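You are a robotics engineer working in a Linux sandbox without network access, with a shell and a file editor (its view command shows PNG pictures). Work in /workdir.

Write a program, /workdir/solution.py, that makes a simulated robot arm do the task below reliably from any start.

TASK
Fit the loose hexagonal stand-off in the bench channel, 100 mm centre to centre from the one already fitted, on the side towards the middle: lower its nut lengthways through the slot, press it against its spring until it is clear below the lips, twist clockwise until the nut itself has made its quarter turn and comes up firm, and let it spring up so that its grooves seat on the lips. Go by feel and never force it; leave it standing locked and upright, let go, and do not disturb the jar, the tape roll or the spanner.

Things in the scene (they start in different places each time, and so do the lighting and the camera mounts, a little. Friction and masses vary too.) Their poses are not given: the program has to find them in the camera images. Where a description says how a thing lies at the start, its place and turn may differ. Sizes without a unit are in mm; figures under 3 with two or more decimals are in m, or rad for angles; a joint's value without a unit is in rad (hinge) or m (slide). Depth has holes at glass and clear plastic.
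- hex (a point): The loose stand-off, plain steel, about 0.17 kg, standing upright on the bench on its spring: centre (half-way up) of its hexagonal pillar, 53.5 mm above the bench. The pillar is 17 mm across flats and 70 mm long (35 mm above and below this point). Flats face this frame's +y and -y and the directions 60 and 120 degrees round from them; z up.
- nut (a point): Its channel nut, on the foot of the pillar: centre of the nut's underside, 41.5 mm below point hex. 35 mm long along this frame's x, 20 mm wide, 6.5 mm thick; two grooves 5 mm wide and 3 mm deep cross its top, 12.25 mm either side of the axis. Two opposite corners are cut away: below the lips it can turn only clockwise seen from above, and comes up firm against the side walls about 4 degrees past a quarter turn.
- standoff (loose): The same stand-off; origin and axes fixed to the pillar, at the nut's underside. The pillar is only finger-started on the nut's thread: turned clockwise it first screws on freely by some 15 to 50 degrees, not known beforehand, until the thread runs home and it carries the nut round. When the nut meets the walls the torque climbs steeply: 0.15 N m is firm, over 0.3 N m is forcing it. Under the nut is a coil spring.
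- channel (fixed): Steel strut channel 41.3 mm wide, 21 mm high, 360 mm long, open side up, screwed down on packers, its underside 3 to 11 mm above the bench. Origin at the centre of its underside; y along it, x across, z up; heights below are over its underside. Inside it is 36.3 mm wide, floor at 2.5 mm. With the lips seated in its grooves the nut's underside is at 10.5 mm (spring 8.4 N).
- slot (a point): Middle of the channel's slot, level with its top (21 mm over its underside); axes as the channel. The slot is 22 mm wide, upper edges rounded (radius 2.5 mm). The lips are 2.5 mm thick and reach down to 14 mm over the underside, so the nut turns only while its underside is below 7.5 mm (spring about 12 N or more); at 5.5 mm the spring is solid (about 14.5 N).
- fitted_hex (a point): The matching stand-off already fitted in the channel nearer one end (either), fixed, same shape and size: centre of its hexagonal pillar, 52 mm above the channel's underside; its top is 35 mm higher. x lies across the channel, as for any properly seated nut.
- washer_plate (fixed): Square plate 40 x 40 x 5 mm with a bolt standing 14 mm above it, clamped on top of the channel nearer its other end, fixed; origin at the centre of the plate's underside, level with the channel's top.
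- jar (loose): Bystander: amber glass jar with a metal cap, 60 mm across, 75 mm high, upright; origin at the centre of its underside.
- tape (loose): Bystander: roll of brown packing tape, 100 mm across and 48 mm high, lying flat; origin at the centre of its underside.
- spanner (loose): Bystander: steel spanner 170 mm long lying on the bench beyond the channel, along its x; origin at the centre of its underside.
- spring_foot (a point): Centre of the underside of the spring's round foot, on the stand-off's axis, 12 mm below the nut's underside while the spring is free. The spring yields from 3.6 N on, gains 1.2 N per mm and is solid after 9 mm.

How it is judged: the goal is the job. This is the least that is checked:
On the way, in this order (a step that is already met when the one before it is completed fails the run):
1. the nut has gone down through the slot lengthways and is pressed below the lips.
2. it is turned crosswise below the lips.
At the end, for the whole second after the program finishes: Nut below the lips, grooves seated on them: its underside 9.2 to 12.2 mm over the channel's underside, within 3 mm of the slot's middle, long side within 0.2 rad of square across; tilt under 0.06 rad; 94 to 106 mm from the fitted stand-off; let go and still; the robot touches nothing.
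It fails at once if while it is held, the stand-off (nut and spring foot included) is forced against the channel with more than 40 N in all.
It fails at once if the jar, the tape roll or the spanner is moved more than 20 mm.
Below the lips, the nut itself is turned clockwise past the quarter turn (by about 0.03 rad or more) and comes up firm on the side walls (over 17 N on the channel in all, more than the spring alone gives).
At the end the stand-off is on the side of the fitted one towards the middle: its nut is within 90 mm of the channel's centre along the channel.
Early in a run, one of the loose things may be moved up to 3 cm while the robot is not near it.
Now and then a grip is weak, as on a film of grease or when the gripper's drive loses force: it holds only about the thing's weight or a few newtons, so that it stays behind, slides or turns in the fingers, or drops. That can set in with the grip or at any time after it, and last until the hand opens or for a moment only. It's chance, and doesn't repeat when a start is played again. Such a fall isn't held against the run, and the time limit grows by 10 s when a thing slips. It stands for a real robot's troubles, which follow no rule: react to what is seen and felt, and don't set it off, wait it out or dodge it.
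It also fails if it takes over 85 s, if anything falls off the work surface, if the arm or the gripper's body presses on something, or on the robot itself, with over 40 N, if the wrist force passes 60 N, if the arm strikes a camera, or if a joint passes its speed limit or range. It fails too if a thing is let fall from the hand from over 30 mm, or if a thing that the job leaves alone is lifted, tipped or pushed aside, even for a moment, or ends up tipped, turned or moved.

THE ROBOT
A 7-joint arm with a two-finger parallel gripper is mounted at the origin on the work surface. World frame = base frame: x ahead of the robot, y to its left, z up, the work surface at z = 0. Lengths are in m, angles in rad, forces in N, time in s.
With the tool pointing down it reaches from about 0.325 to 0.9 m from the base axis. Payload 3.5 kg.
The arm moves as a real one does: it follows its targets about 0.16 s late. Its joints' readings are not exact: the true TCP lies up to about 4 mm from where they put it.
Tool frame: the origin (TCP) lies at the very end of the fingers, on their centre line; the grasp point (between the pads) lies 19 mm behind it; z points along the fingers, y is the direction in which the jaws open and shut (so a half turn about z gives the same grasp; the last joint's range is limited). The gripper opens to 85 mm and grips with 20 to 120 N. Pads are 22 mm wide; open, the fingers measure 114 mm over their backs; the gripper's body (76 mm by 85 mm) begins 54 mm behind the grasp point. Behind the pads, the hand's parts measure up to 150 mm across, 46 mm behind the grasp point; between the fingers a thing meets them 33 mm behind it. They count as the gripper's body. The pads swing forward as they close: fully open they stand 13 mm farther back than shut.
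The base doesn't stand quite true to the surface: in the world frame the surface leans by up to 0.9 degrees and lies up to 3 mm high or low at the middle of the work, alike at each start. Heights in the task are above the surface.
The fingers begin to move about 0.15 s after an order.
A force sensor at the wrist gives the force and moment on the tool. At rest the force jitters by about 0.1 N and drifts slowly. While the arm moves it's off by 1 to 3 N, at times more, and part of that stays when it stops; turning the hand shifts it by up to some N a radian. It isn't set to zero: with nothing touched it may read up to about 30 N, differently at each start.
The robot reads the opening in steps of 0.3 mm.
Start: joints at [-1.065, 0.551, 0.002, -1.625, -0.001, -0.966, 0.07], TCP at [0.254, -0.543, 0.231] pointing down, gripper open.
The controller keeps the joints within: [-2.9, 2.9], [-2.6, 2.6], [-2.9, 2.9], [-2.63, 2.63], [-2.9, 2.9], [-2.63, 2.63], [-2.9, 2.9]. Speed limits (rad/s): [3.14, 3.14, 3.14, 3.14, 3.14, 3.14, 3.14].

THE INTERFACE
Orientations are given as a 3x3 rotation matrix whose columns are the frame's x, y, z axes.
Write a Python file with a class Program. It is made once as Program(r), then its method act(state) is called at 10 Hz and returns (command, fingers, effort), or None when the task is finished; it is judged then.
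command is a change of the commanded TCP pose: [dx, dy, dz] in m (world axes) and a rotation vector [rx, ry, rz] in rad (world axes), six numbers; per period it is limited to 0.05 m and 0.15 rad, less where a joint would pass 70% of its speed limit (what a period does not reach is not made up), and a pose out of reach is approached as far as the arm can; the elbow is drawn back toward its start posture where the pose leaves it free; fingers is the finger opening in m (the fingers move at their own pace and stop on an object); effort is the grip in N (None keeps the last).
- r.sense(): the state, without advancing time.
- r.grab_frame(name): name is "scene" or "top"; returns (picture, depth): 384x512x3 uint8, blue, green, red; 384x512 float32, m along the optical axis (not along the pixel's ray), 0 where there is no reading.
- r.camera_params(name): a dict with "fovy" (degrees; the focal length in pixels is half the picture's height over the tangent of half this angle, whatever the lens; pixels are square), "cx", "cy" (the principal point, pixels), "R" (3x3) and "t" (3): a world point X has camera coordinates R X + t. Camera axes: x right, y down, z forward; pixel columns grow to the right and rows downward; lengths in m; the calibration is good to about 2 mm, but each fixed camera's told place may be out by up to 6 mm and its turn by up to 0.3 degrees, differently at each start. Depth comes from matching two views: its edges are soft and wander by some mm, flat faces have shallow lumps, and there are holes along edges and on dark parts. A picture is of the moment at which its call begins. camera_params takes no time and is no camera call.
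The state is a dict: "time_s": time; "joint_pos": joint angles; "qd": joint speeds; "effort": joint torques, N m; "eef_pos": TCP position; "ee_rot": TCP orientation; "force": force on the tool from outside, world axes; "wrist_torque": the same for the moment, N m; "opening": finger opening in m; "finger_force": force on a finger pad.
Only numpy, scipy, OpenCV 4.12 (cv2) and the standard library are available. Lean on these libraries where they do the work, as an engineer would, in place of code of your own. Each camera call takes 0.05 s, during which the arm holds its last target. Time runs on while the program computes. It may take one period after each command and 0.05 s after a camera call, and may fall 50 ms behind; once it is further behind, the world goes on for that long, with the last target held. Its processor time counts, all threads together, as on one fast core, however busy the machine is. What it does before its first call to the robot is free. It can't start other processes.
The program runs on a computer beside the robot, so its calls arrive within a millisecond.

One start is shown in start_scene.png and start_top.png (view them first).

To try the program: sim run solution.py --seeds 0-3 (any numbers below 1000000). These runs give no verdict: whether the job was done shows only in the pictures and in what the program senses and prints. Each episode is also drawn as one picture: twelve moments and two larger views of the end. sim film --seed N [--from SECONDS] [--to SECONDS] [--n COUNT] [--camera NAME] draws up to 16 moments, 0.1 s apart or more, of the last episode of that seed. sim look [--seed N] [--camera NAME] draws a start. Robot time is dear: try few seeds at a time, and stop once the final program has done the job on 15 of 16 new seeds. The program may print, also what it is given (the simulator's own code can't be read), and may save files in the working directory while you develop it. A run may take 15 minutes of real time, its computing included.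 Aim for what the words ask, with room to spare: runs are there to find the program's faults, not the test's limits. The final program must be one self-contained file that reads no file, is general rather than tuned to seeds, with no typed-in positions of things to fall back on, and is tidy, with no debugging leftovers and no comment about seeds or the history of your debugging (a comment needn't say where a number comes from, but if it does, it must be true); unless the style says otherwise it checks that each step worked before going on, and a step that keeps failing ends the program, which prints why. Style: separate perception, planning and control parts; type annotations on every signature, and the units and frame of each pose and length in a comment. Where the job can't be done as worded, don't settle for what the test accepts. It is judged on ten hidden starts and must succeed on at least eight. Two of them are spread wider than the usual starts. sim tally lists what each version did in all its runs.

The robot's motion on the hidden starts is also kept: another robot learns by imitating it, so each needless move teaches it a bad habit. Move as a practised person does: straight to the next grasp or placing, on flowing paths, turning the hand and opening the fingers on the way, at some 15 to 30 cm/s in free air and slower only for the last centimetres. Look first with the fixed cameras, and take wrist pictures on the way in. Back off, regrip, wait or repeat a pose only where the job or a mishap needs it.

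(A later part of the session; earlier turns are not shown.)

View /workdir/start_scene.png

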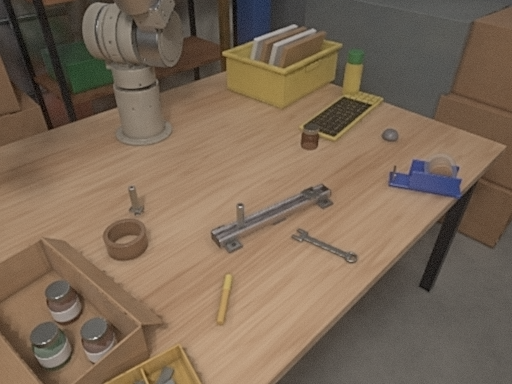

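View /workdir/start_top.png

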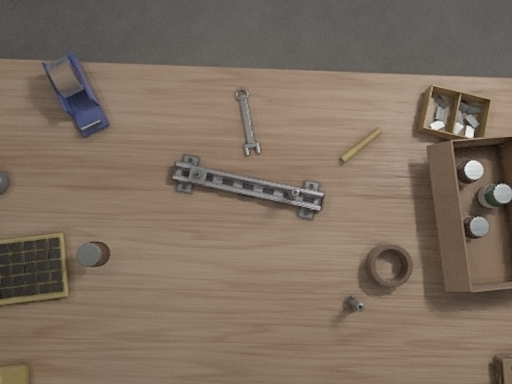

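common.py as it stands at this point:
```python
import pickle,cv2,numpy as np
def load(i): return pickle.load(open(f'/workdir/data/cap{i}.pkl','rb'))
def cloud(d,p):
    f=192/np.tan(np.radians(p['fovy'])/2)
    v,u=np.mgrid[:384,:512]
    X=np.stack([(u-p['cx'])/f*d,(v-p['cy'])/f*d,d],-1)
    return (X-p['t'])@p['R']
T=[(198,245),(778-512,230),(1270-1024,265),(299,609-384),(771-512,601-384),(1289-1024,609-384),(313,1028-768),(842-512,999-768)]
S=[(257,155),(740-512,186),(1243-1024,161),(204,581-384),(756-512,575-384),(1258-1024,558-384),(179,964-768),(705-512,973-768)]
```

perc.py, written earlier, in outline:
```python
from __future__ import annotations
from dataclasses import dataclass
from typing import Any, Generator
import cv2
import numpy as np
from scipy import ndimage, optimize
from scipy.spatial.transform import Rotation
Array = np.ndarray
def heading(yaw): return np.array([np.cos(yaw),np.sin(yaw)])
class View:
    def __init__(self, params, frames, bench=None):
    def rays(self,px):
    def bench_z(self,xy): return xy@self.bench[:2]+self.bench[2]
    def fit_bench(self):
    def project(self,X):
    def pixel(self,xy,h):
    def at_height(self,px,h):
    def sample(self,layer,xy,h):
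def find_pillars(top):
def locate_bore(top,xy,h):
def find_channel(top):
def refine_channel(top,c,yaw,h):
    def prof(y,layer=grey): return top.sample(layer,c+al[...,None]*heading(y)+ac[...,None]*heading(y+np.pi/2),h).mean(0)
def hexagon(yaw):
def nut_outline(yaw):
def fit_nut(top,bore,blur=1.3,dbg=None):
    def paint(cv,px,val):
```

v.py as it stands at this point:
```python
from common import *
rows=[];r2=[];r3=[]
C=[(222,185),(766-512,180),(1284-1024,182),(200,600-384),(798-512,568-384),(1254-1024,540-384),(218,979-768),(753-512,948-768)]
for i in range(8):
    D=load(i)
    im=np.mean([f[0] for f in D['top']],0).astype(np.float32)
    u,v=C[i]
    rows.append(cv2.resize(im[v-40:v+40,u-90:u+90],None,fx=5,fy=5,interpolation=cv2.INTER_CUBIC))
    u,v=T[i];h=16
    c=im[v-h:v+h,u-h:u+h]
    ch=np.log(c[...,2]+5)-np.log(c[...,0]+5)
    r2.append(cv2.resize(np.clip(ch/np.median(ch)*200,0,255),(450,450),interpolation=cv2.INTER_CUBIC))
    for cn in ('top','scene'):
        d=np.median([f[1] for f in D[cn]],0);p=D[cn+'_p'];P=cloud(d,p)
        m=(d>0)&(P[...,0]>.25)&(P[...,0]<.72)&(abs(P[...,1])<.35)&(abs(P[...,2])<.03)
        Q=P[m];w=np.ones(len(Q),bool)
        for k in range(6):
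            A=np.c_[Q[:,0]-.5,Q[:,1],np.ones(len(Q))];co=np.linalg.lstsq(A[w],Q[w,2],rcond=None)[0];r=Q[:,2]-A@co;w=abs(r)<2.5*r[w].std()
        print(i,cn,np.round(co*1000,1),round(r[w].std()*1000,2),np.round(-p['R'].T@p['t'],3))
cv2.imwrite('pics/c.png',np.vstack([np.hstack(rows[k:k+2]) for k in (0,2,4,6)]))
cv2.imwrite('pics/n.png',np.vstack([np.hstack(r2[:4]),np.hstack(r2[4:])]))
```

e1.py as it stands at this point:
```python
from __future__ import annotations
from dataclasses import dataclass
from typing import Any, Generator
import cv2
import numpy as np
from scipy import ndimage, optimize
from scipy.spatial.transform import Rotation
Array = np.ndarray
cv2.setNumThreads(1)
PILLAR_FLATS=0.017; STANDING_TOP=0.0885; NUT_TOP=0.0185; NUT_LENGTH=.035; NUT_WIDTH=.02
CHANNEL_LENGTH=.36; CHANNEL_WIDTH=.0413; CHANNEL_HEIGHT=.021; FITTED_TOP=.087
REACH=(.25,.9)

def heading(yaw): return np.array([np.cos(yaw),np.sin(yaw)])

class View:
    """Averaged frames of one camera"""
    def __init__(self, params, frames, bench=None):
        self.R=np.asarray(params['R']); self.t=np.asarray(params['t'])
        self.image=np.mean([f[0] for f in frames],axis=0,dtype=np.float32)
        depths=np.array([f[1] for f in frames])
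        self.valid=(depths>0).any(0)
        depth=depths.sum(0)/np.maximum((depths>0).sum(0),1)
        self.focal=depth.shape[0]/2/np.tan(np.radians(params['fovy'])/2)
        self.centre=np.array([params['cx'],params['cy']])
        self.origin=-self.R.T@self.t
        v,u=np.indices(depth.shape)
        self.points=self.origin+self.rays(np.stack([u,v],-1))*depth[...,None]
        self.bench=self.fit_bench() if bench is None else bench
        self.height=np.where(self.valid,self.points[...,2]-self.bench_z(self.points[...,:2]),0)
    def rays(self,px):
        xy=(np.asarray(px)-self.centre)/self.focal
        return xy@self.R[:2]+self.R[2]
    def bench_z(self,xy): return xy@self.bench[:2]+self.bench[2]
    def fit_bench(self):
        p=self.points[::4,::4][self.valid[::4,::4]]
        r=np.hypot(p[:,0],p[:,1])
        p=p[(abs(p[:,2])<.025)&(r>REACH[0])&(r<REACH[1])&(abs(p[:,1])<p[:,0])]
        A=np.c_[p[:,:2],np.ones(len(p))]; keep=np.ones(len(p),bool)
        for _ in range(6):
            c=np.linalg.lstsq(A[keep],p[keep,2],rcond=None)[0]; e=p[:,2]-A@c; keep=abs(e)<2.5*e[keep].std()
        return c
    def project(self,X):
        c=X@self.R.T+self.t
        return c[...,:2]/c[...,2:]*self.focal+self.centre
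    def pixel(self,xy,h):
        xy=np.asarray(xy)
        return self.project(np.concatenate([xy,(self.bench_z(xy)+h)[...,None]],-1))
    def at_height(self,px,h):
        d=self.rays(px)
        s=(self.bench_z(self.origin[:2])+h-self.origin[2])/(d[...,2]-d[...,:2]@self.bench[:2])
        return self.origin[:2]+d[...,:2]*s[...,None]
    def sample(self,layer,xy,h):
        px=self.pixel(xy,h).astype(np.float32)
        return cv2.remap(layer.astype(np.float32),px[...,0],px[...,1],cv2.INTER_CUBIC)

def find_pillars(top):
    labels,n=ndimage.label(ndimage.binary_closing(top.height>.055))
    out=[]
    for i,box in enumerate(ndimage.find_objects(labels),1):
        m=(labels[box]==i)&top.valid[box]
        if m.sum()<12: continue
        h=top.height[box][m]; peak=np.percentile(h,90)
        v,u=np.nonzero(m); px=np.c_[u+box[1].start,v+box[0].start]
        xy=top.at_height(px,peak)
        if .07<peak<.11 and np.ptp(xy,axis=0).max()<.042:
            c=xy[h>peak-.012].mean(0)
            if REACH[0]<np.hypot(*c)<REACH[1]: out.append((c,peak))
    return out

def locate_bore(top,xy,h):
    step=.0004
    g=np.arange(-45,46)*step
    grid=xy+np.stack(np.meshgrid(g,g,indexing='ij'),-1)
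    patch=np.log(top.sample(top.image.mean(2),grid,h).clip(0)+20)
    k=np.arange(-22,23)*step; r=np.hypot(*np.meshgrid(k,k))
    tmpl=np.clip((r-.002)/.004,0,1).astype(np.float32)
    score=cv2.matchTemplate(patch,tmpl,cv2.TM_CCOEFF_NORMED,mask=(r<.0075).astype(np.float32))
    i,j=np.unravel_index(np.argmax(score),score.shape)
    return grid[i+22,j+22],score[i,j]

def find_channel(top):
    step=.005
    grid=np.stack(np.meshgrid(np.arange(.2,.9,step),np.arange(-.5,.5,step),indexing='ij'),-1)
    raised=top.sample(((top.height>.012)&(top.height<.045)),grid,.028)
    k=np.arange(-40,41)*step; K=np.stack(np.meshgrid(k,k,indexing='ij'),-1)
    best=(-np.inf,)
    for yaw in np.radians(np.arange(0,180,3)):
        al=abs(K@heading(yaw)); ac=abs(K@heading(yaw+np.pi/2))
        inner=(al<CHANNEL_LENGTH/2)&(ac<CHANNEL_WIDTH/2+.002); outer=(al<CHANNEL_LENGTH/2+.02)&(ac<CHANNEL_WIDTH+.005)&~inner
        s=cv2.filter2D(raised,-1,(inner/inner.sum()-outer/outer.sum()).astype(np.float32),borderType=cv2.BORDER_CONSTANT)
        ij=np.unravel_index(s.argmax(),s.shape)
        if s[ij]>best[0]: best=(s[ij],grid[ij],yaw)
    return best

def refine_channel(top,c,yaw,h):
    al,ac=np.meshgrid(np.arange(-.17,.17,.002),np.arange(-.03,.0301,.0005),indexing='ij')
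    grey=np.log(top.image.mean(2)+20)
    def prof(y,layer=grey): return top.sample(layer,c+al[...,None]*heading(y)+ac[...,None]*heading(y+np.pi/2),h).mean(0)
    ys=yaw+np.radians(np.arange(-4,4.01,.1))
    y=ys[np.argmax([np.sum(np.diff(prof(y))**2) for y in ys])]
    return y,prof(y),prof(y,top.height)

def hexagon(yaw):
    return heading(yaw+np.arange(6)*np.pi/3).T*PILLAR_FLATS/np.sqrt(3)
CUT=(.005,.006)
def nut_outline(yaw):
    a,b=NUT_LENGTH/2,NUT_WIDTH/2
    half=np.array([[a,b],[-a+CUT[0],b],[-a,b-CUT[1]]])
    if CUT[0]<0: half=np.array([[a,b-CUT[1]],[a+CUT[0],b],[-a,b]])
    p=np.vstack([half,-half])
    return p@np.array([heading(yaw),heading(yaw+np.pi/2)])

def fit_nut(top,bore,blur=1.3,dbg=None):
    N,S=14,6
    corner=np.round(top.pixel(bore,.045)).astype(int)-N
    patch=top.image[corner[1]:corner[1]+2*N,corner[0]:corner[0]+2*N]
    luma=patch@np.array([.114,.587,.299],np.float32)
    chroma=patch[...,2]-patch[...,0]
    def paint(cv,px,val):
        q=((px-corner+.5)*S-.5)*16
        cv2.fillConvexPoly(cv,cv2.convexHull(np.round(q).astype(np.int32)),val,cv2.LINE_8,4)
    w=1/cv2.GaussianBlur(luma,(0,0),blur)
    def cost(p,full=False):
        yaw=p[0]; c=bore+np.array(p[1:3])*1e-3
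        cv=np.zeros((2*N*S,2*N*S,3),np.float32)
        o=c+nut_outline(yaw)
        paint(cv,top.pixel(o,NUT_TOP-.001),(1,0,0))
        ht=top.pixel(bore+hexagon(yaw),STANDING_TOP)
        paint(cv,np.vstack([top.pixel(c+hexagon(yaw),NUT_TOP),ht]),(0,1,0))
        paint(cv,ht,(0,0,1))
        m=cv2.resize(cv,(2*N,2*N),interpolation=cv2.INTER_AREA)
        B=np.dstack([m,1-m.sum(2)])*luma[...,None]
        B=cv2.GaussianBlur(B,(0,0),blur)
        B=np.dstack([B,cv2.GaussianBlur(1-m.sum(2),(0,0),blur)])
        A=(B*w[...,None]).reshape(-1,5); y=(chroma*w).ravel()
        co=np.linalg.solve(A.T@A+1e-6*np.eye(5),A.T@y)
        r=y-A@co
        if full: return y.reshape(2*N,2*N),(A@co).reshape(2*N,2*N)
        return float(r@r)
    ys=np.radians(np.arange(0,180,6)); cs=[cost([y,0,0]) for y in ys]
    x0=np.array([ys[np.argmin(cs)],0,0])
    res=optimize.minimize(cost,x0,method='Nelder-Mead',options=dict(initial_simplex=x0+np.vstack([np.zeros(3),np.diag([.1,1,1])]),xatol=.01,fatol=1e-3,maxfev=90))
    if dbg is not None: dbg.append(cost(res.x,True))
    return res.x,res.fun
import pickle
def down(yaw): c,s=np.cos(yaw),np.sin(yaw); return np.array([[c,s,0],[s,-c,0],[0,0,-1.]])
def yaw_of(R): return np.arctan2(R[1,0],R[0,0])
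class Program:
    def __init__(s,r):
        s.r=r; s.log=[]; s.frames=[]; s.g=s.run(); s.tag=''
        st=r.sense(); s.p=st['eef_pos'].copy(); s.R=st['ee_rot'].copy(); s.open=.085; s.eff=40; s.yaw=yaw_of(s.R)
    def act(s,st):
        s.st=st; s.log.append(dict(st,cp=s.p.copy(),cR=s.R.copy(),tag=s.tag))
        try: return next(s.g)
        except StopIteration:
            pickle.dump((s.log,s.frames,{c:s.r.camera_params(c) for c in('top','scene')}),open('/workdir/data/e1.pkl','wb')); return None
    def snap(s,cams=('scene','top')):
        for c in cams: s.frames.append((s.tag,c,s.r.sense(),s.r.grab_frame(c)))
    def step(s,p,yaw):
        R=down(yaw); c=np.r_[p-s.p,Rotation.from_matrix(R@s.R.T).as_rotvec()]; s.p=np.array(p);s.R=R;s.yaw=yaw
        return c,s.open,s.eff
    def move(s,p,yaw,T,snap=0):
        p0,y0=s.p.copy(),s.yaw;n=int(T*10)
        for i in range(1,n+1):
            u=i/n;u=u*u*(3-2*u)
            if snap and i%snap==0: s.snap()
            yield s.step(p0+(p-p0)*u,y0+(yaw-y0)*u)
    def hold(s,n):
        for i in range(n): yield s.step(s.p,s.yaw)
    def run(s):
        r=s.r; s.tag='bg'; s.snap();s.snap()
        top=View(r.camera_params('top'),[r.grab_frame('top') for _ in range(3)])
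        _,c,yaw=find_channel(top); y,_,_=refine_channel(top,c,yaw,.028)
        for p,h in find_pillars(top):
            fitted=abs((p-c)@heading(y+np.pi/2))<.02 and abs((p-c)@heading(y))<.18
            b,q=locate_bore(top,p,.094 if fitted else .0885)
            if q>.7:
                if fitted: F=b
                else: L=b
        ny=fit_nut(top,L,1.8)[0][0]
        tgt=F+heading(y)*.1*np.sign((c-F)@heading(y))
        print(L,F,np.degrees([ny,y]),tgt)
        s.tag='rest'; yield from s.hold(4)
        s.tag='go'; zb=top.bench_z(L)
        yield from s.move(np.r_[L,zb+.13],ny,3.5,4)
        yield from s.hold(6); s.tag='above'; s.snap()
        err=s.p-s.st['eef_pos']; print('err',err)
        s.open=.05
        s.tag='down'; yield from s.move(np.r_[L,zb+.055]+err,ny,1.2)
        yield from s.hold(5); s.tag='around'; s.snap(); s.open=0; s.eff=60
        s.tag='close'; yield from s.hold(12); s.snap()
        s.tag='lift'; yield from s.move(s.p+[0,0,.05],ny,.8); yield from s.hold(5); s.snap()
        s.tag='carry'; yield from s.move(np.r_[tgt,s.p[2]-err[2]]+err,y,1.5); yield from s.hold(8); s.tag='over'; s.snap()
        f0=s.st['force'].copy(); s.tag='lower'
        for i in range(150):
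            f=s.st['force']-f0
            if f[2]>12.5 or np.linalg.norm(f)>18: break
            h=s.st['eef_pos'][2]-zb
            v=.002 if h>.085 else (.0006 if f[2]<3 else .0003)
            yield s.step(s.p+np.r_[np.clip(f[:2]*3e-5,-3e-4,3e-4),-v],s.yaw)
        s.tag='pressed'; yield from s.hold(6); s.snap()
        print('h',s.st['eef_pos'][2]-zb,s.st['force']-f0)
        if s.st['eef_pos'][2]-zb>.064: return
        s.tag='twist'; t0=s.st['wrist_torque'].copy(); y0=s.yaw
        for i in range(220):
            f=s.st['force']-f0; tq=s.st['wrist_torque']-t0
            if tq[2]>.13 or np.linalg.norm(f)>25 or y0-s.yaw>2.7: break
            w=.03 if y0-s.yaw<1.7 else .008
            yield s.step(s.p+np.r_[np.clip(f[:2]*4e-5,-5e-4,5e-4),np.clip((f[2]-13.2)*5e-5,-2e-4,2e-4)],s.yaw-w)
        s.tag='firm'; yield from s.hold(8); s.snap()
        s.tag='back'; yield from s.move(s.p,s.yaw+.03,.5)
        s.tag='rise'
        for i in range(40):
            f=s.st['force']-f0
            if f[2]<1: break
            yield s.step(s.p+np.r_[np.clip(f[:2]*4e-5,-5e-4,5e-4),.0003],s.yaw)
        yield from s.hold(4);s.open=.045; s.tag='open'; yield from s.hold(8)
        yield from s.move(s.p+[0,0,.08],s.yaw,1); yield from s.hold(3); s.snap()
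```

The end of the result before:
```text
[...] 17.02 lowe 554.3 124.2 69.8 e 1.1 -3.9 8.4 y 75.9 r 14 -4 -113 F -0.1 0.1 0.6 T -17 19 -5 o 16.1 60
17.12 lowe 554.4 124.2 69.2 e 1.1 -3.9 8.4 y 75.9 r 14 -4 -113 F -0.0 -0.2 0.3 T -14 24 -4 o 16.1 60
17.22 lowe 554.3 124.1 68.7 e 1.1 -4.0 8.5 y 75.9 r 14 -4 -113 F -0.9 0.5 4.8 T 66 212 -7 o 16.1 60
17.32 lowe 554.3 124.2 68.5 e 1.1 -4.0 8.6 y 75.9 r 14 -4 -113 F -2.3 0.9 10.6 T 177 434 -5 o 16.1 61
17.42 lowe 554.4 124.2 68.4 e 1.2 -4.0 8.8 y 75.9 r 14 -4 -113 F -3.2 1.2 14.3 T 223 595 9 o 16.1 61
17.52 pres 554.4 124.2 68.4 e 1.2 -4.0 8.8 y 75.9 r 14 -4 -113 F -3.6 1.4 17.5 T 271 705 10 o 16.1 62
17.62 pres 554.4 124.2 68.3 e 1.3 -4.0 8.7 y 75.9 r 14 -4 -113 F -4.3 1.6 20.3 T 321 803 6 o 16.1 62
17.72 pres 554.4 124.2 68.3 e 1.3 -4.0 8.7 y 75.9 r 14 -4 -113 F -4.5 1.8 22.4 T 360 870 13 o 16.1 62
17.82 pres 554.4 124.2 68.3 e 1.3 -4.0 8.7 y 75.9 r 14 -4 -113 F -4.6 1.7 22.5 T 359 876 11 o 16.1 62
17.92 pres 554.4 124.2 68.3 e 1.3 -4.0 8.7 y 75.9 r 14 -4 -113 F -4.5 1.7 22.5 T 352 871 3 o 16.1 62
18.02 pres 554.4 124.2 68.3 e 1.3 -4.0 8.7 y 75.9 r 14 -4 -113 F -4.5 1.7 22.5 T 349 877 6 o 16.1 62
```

View /workdir/pics/film_9_5.png

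```bash
cd /workdir; cp data/e1.pkl data/e1_5.pkl; cat > v.py <<'E'
from common import *
from perc import *
log,fr,P=pickle.load(open('data/e1.pkl','rb'))
for cam in('scene','top'):
  o=[]
  for tag,c,st,f in fr:
    if c!=cam or tag=='bg': continue
    V=View(P[c],[f],np.zeros(3)); u,v=V.project(st['eef_pos']+[0,0,.03]).astype(int)
    if not(-10<u<540 and 0<v<384):continue
    h=48 if cam=='scene' else 70
    im=cv2.getRectSubPix(f[0],(2*h,2*h),(float(u),float(v))); im=cv2.resize(im,(384,384),interpolation=cv2.INTER_CUBIC)
    q=(V.project(st['eef_pos'])-[u,v]+h)*384/2/h; cv2.circle(im,tuple(q.astype(int)),2,(0,255,0),-1);cv2.putText(im,tag,(5,15),0,.5,(255,255,255))
    d=cv2.getRectSubPix(np.linalg.norm(V.points-V.origin,axis=-1).astype(np.float32),(2*h+1,2*h+1),(float(u),float(v)));d0=np.linalg.norm(st['eef_pos']-V.origin)
    z=cv2.applyColorMap(np.clip((d-d0+(.15 if cam=='scene' else .5))/(.3 if cam=='scene' else .7)*255,0,255).astype(np.uint8),cv2.COLORMAP_TURBO)
    o.append(np.vstack([im,cv2.resize(z,(384,384),interpolation=0)]))
  o=o[-10:]
  while len(o)<10:o.append(o[0]*0)
  cv2.imwrite(f'pics/h_{cam}.png',np.vstack([np.hstack(o[:5]),np.hstack(o[5:])]))
E
python3 v.py
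```

View /workdir/pics/h_scene.png

View /workdir/pics/h_top.png

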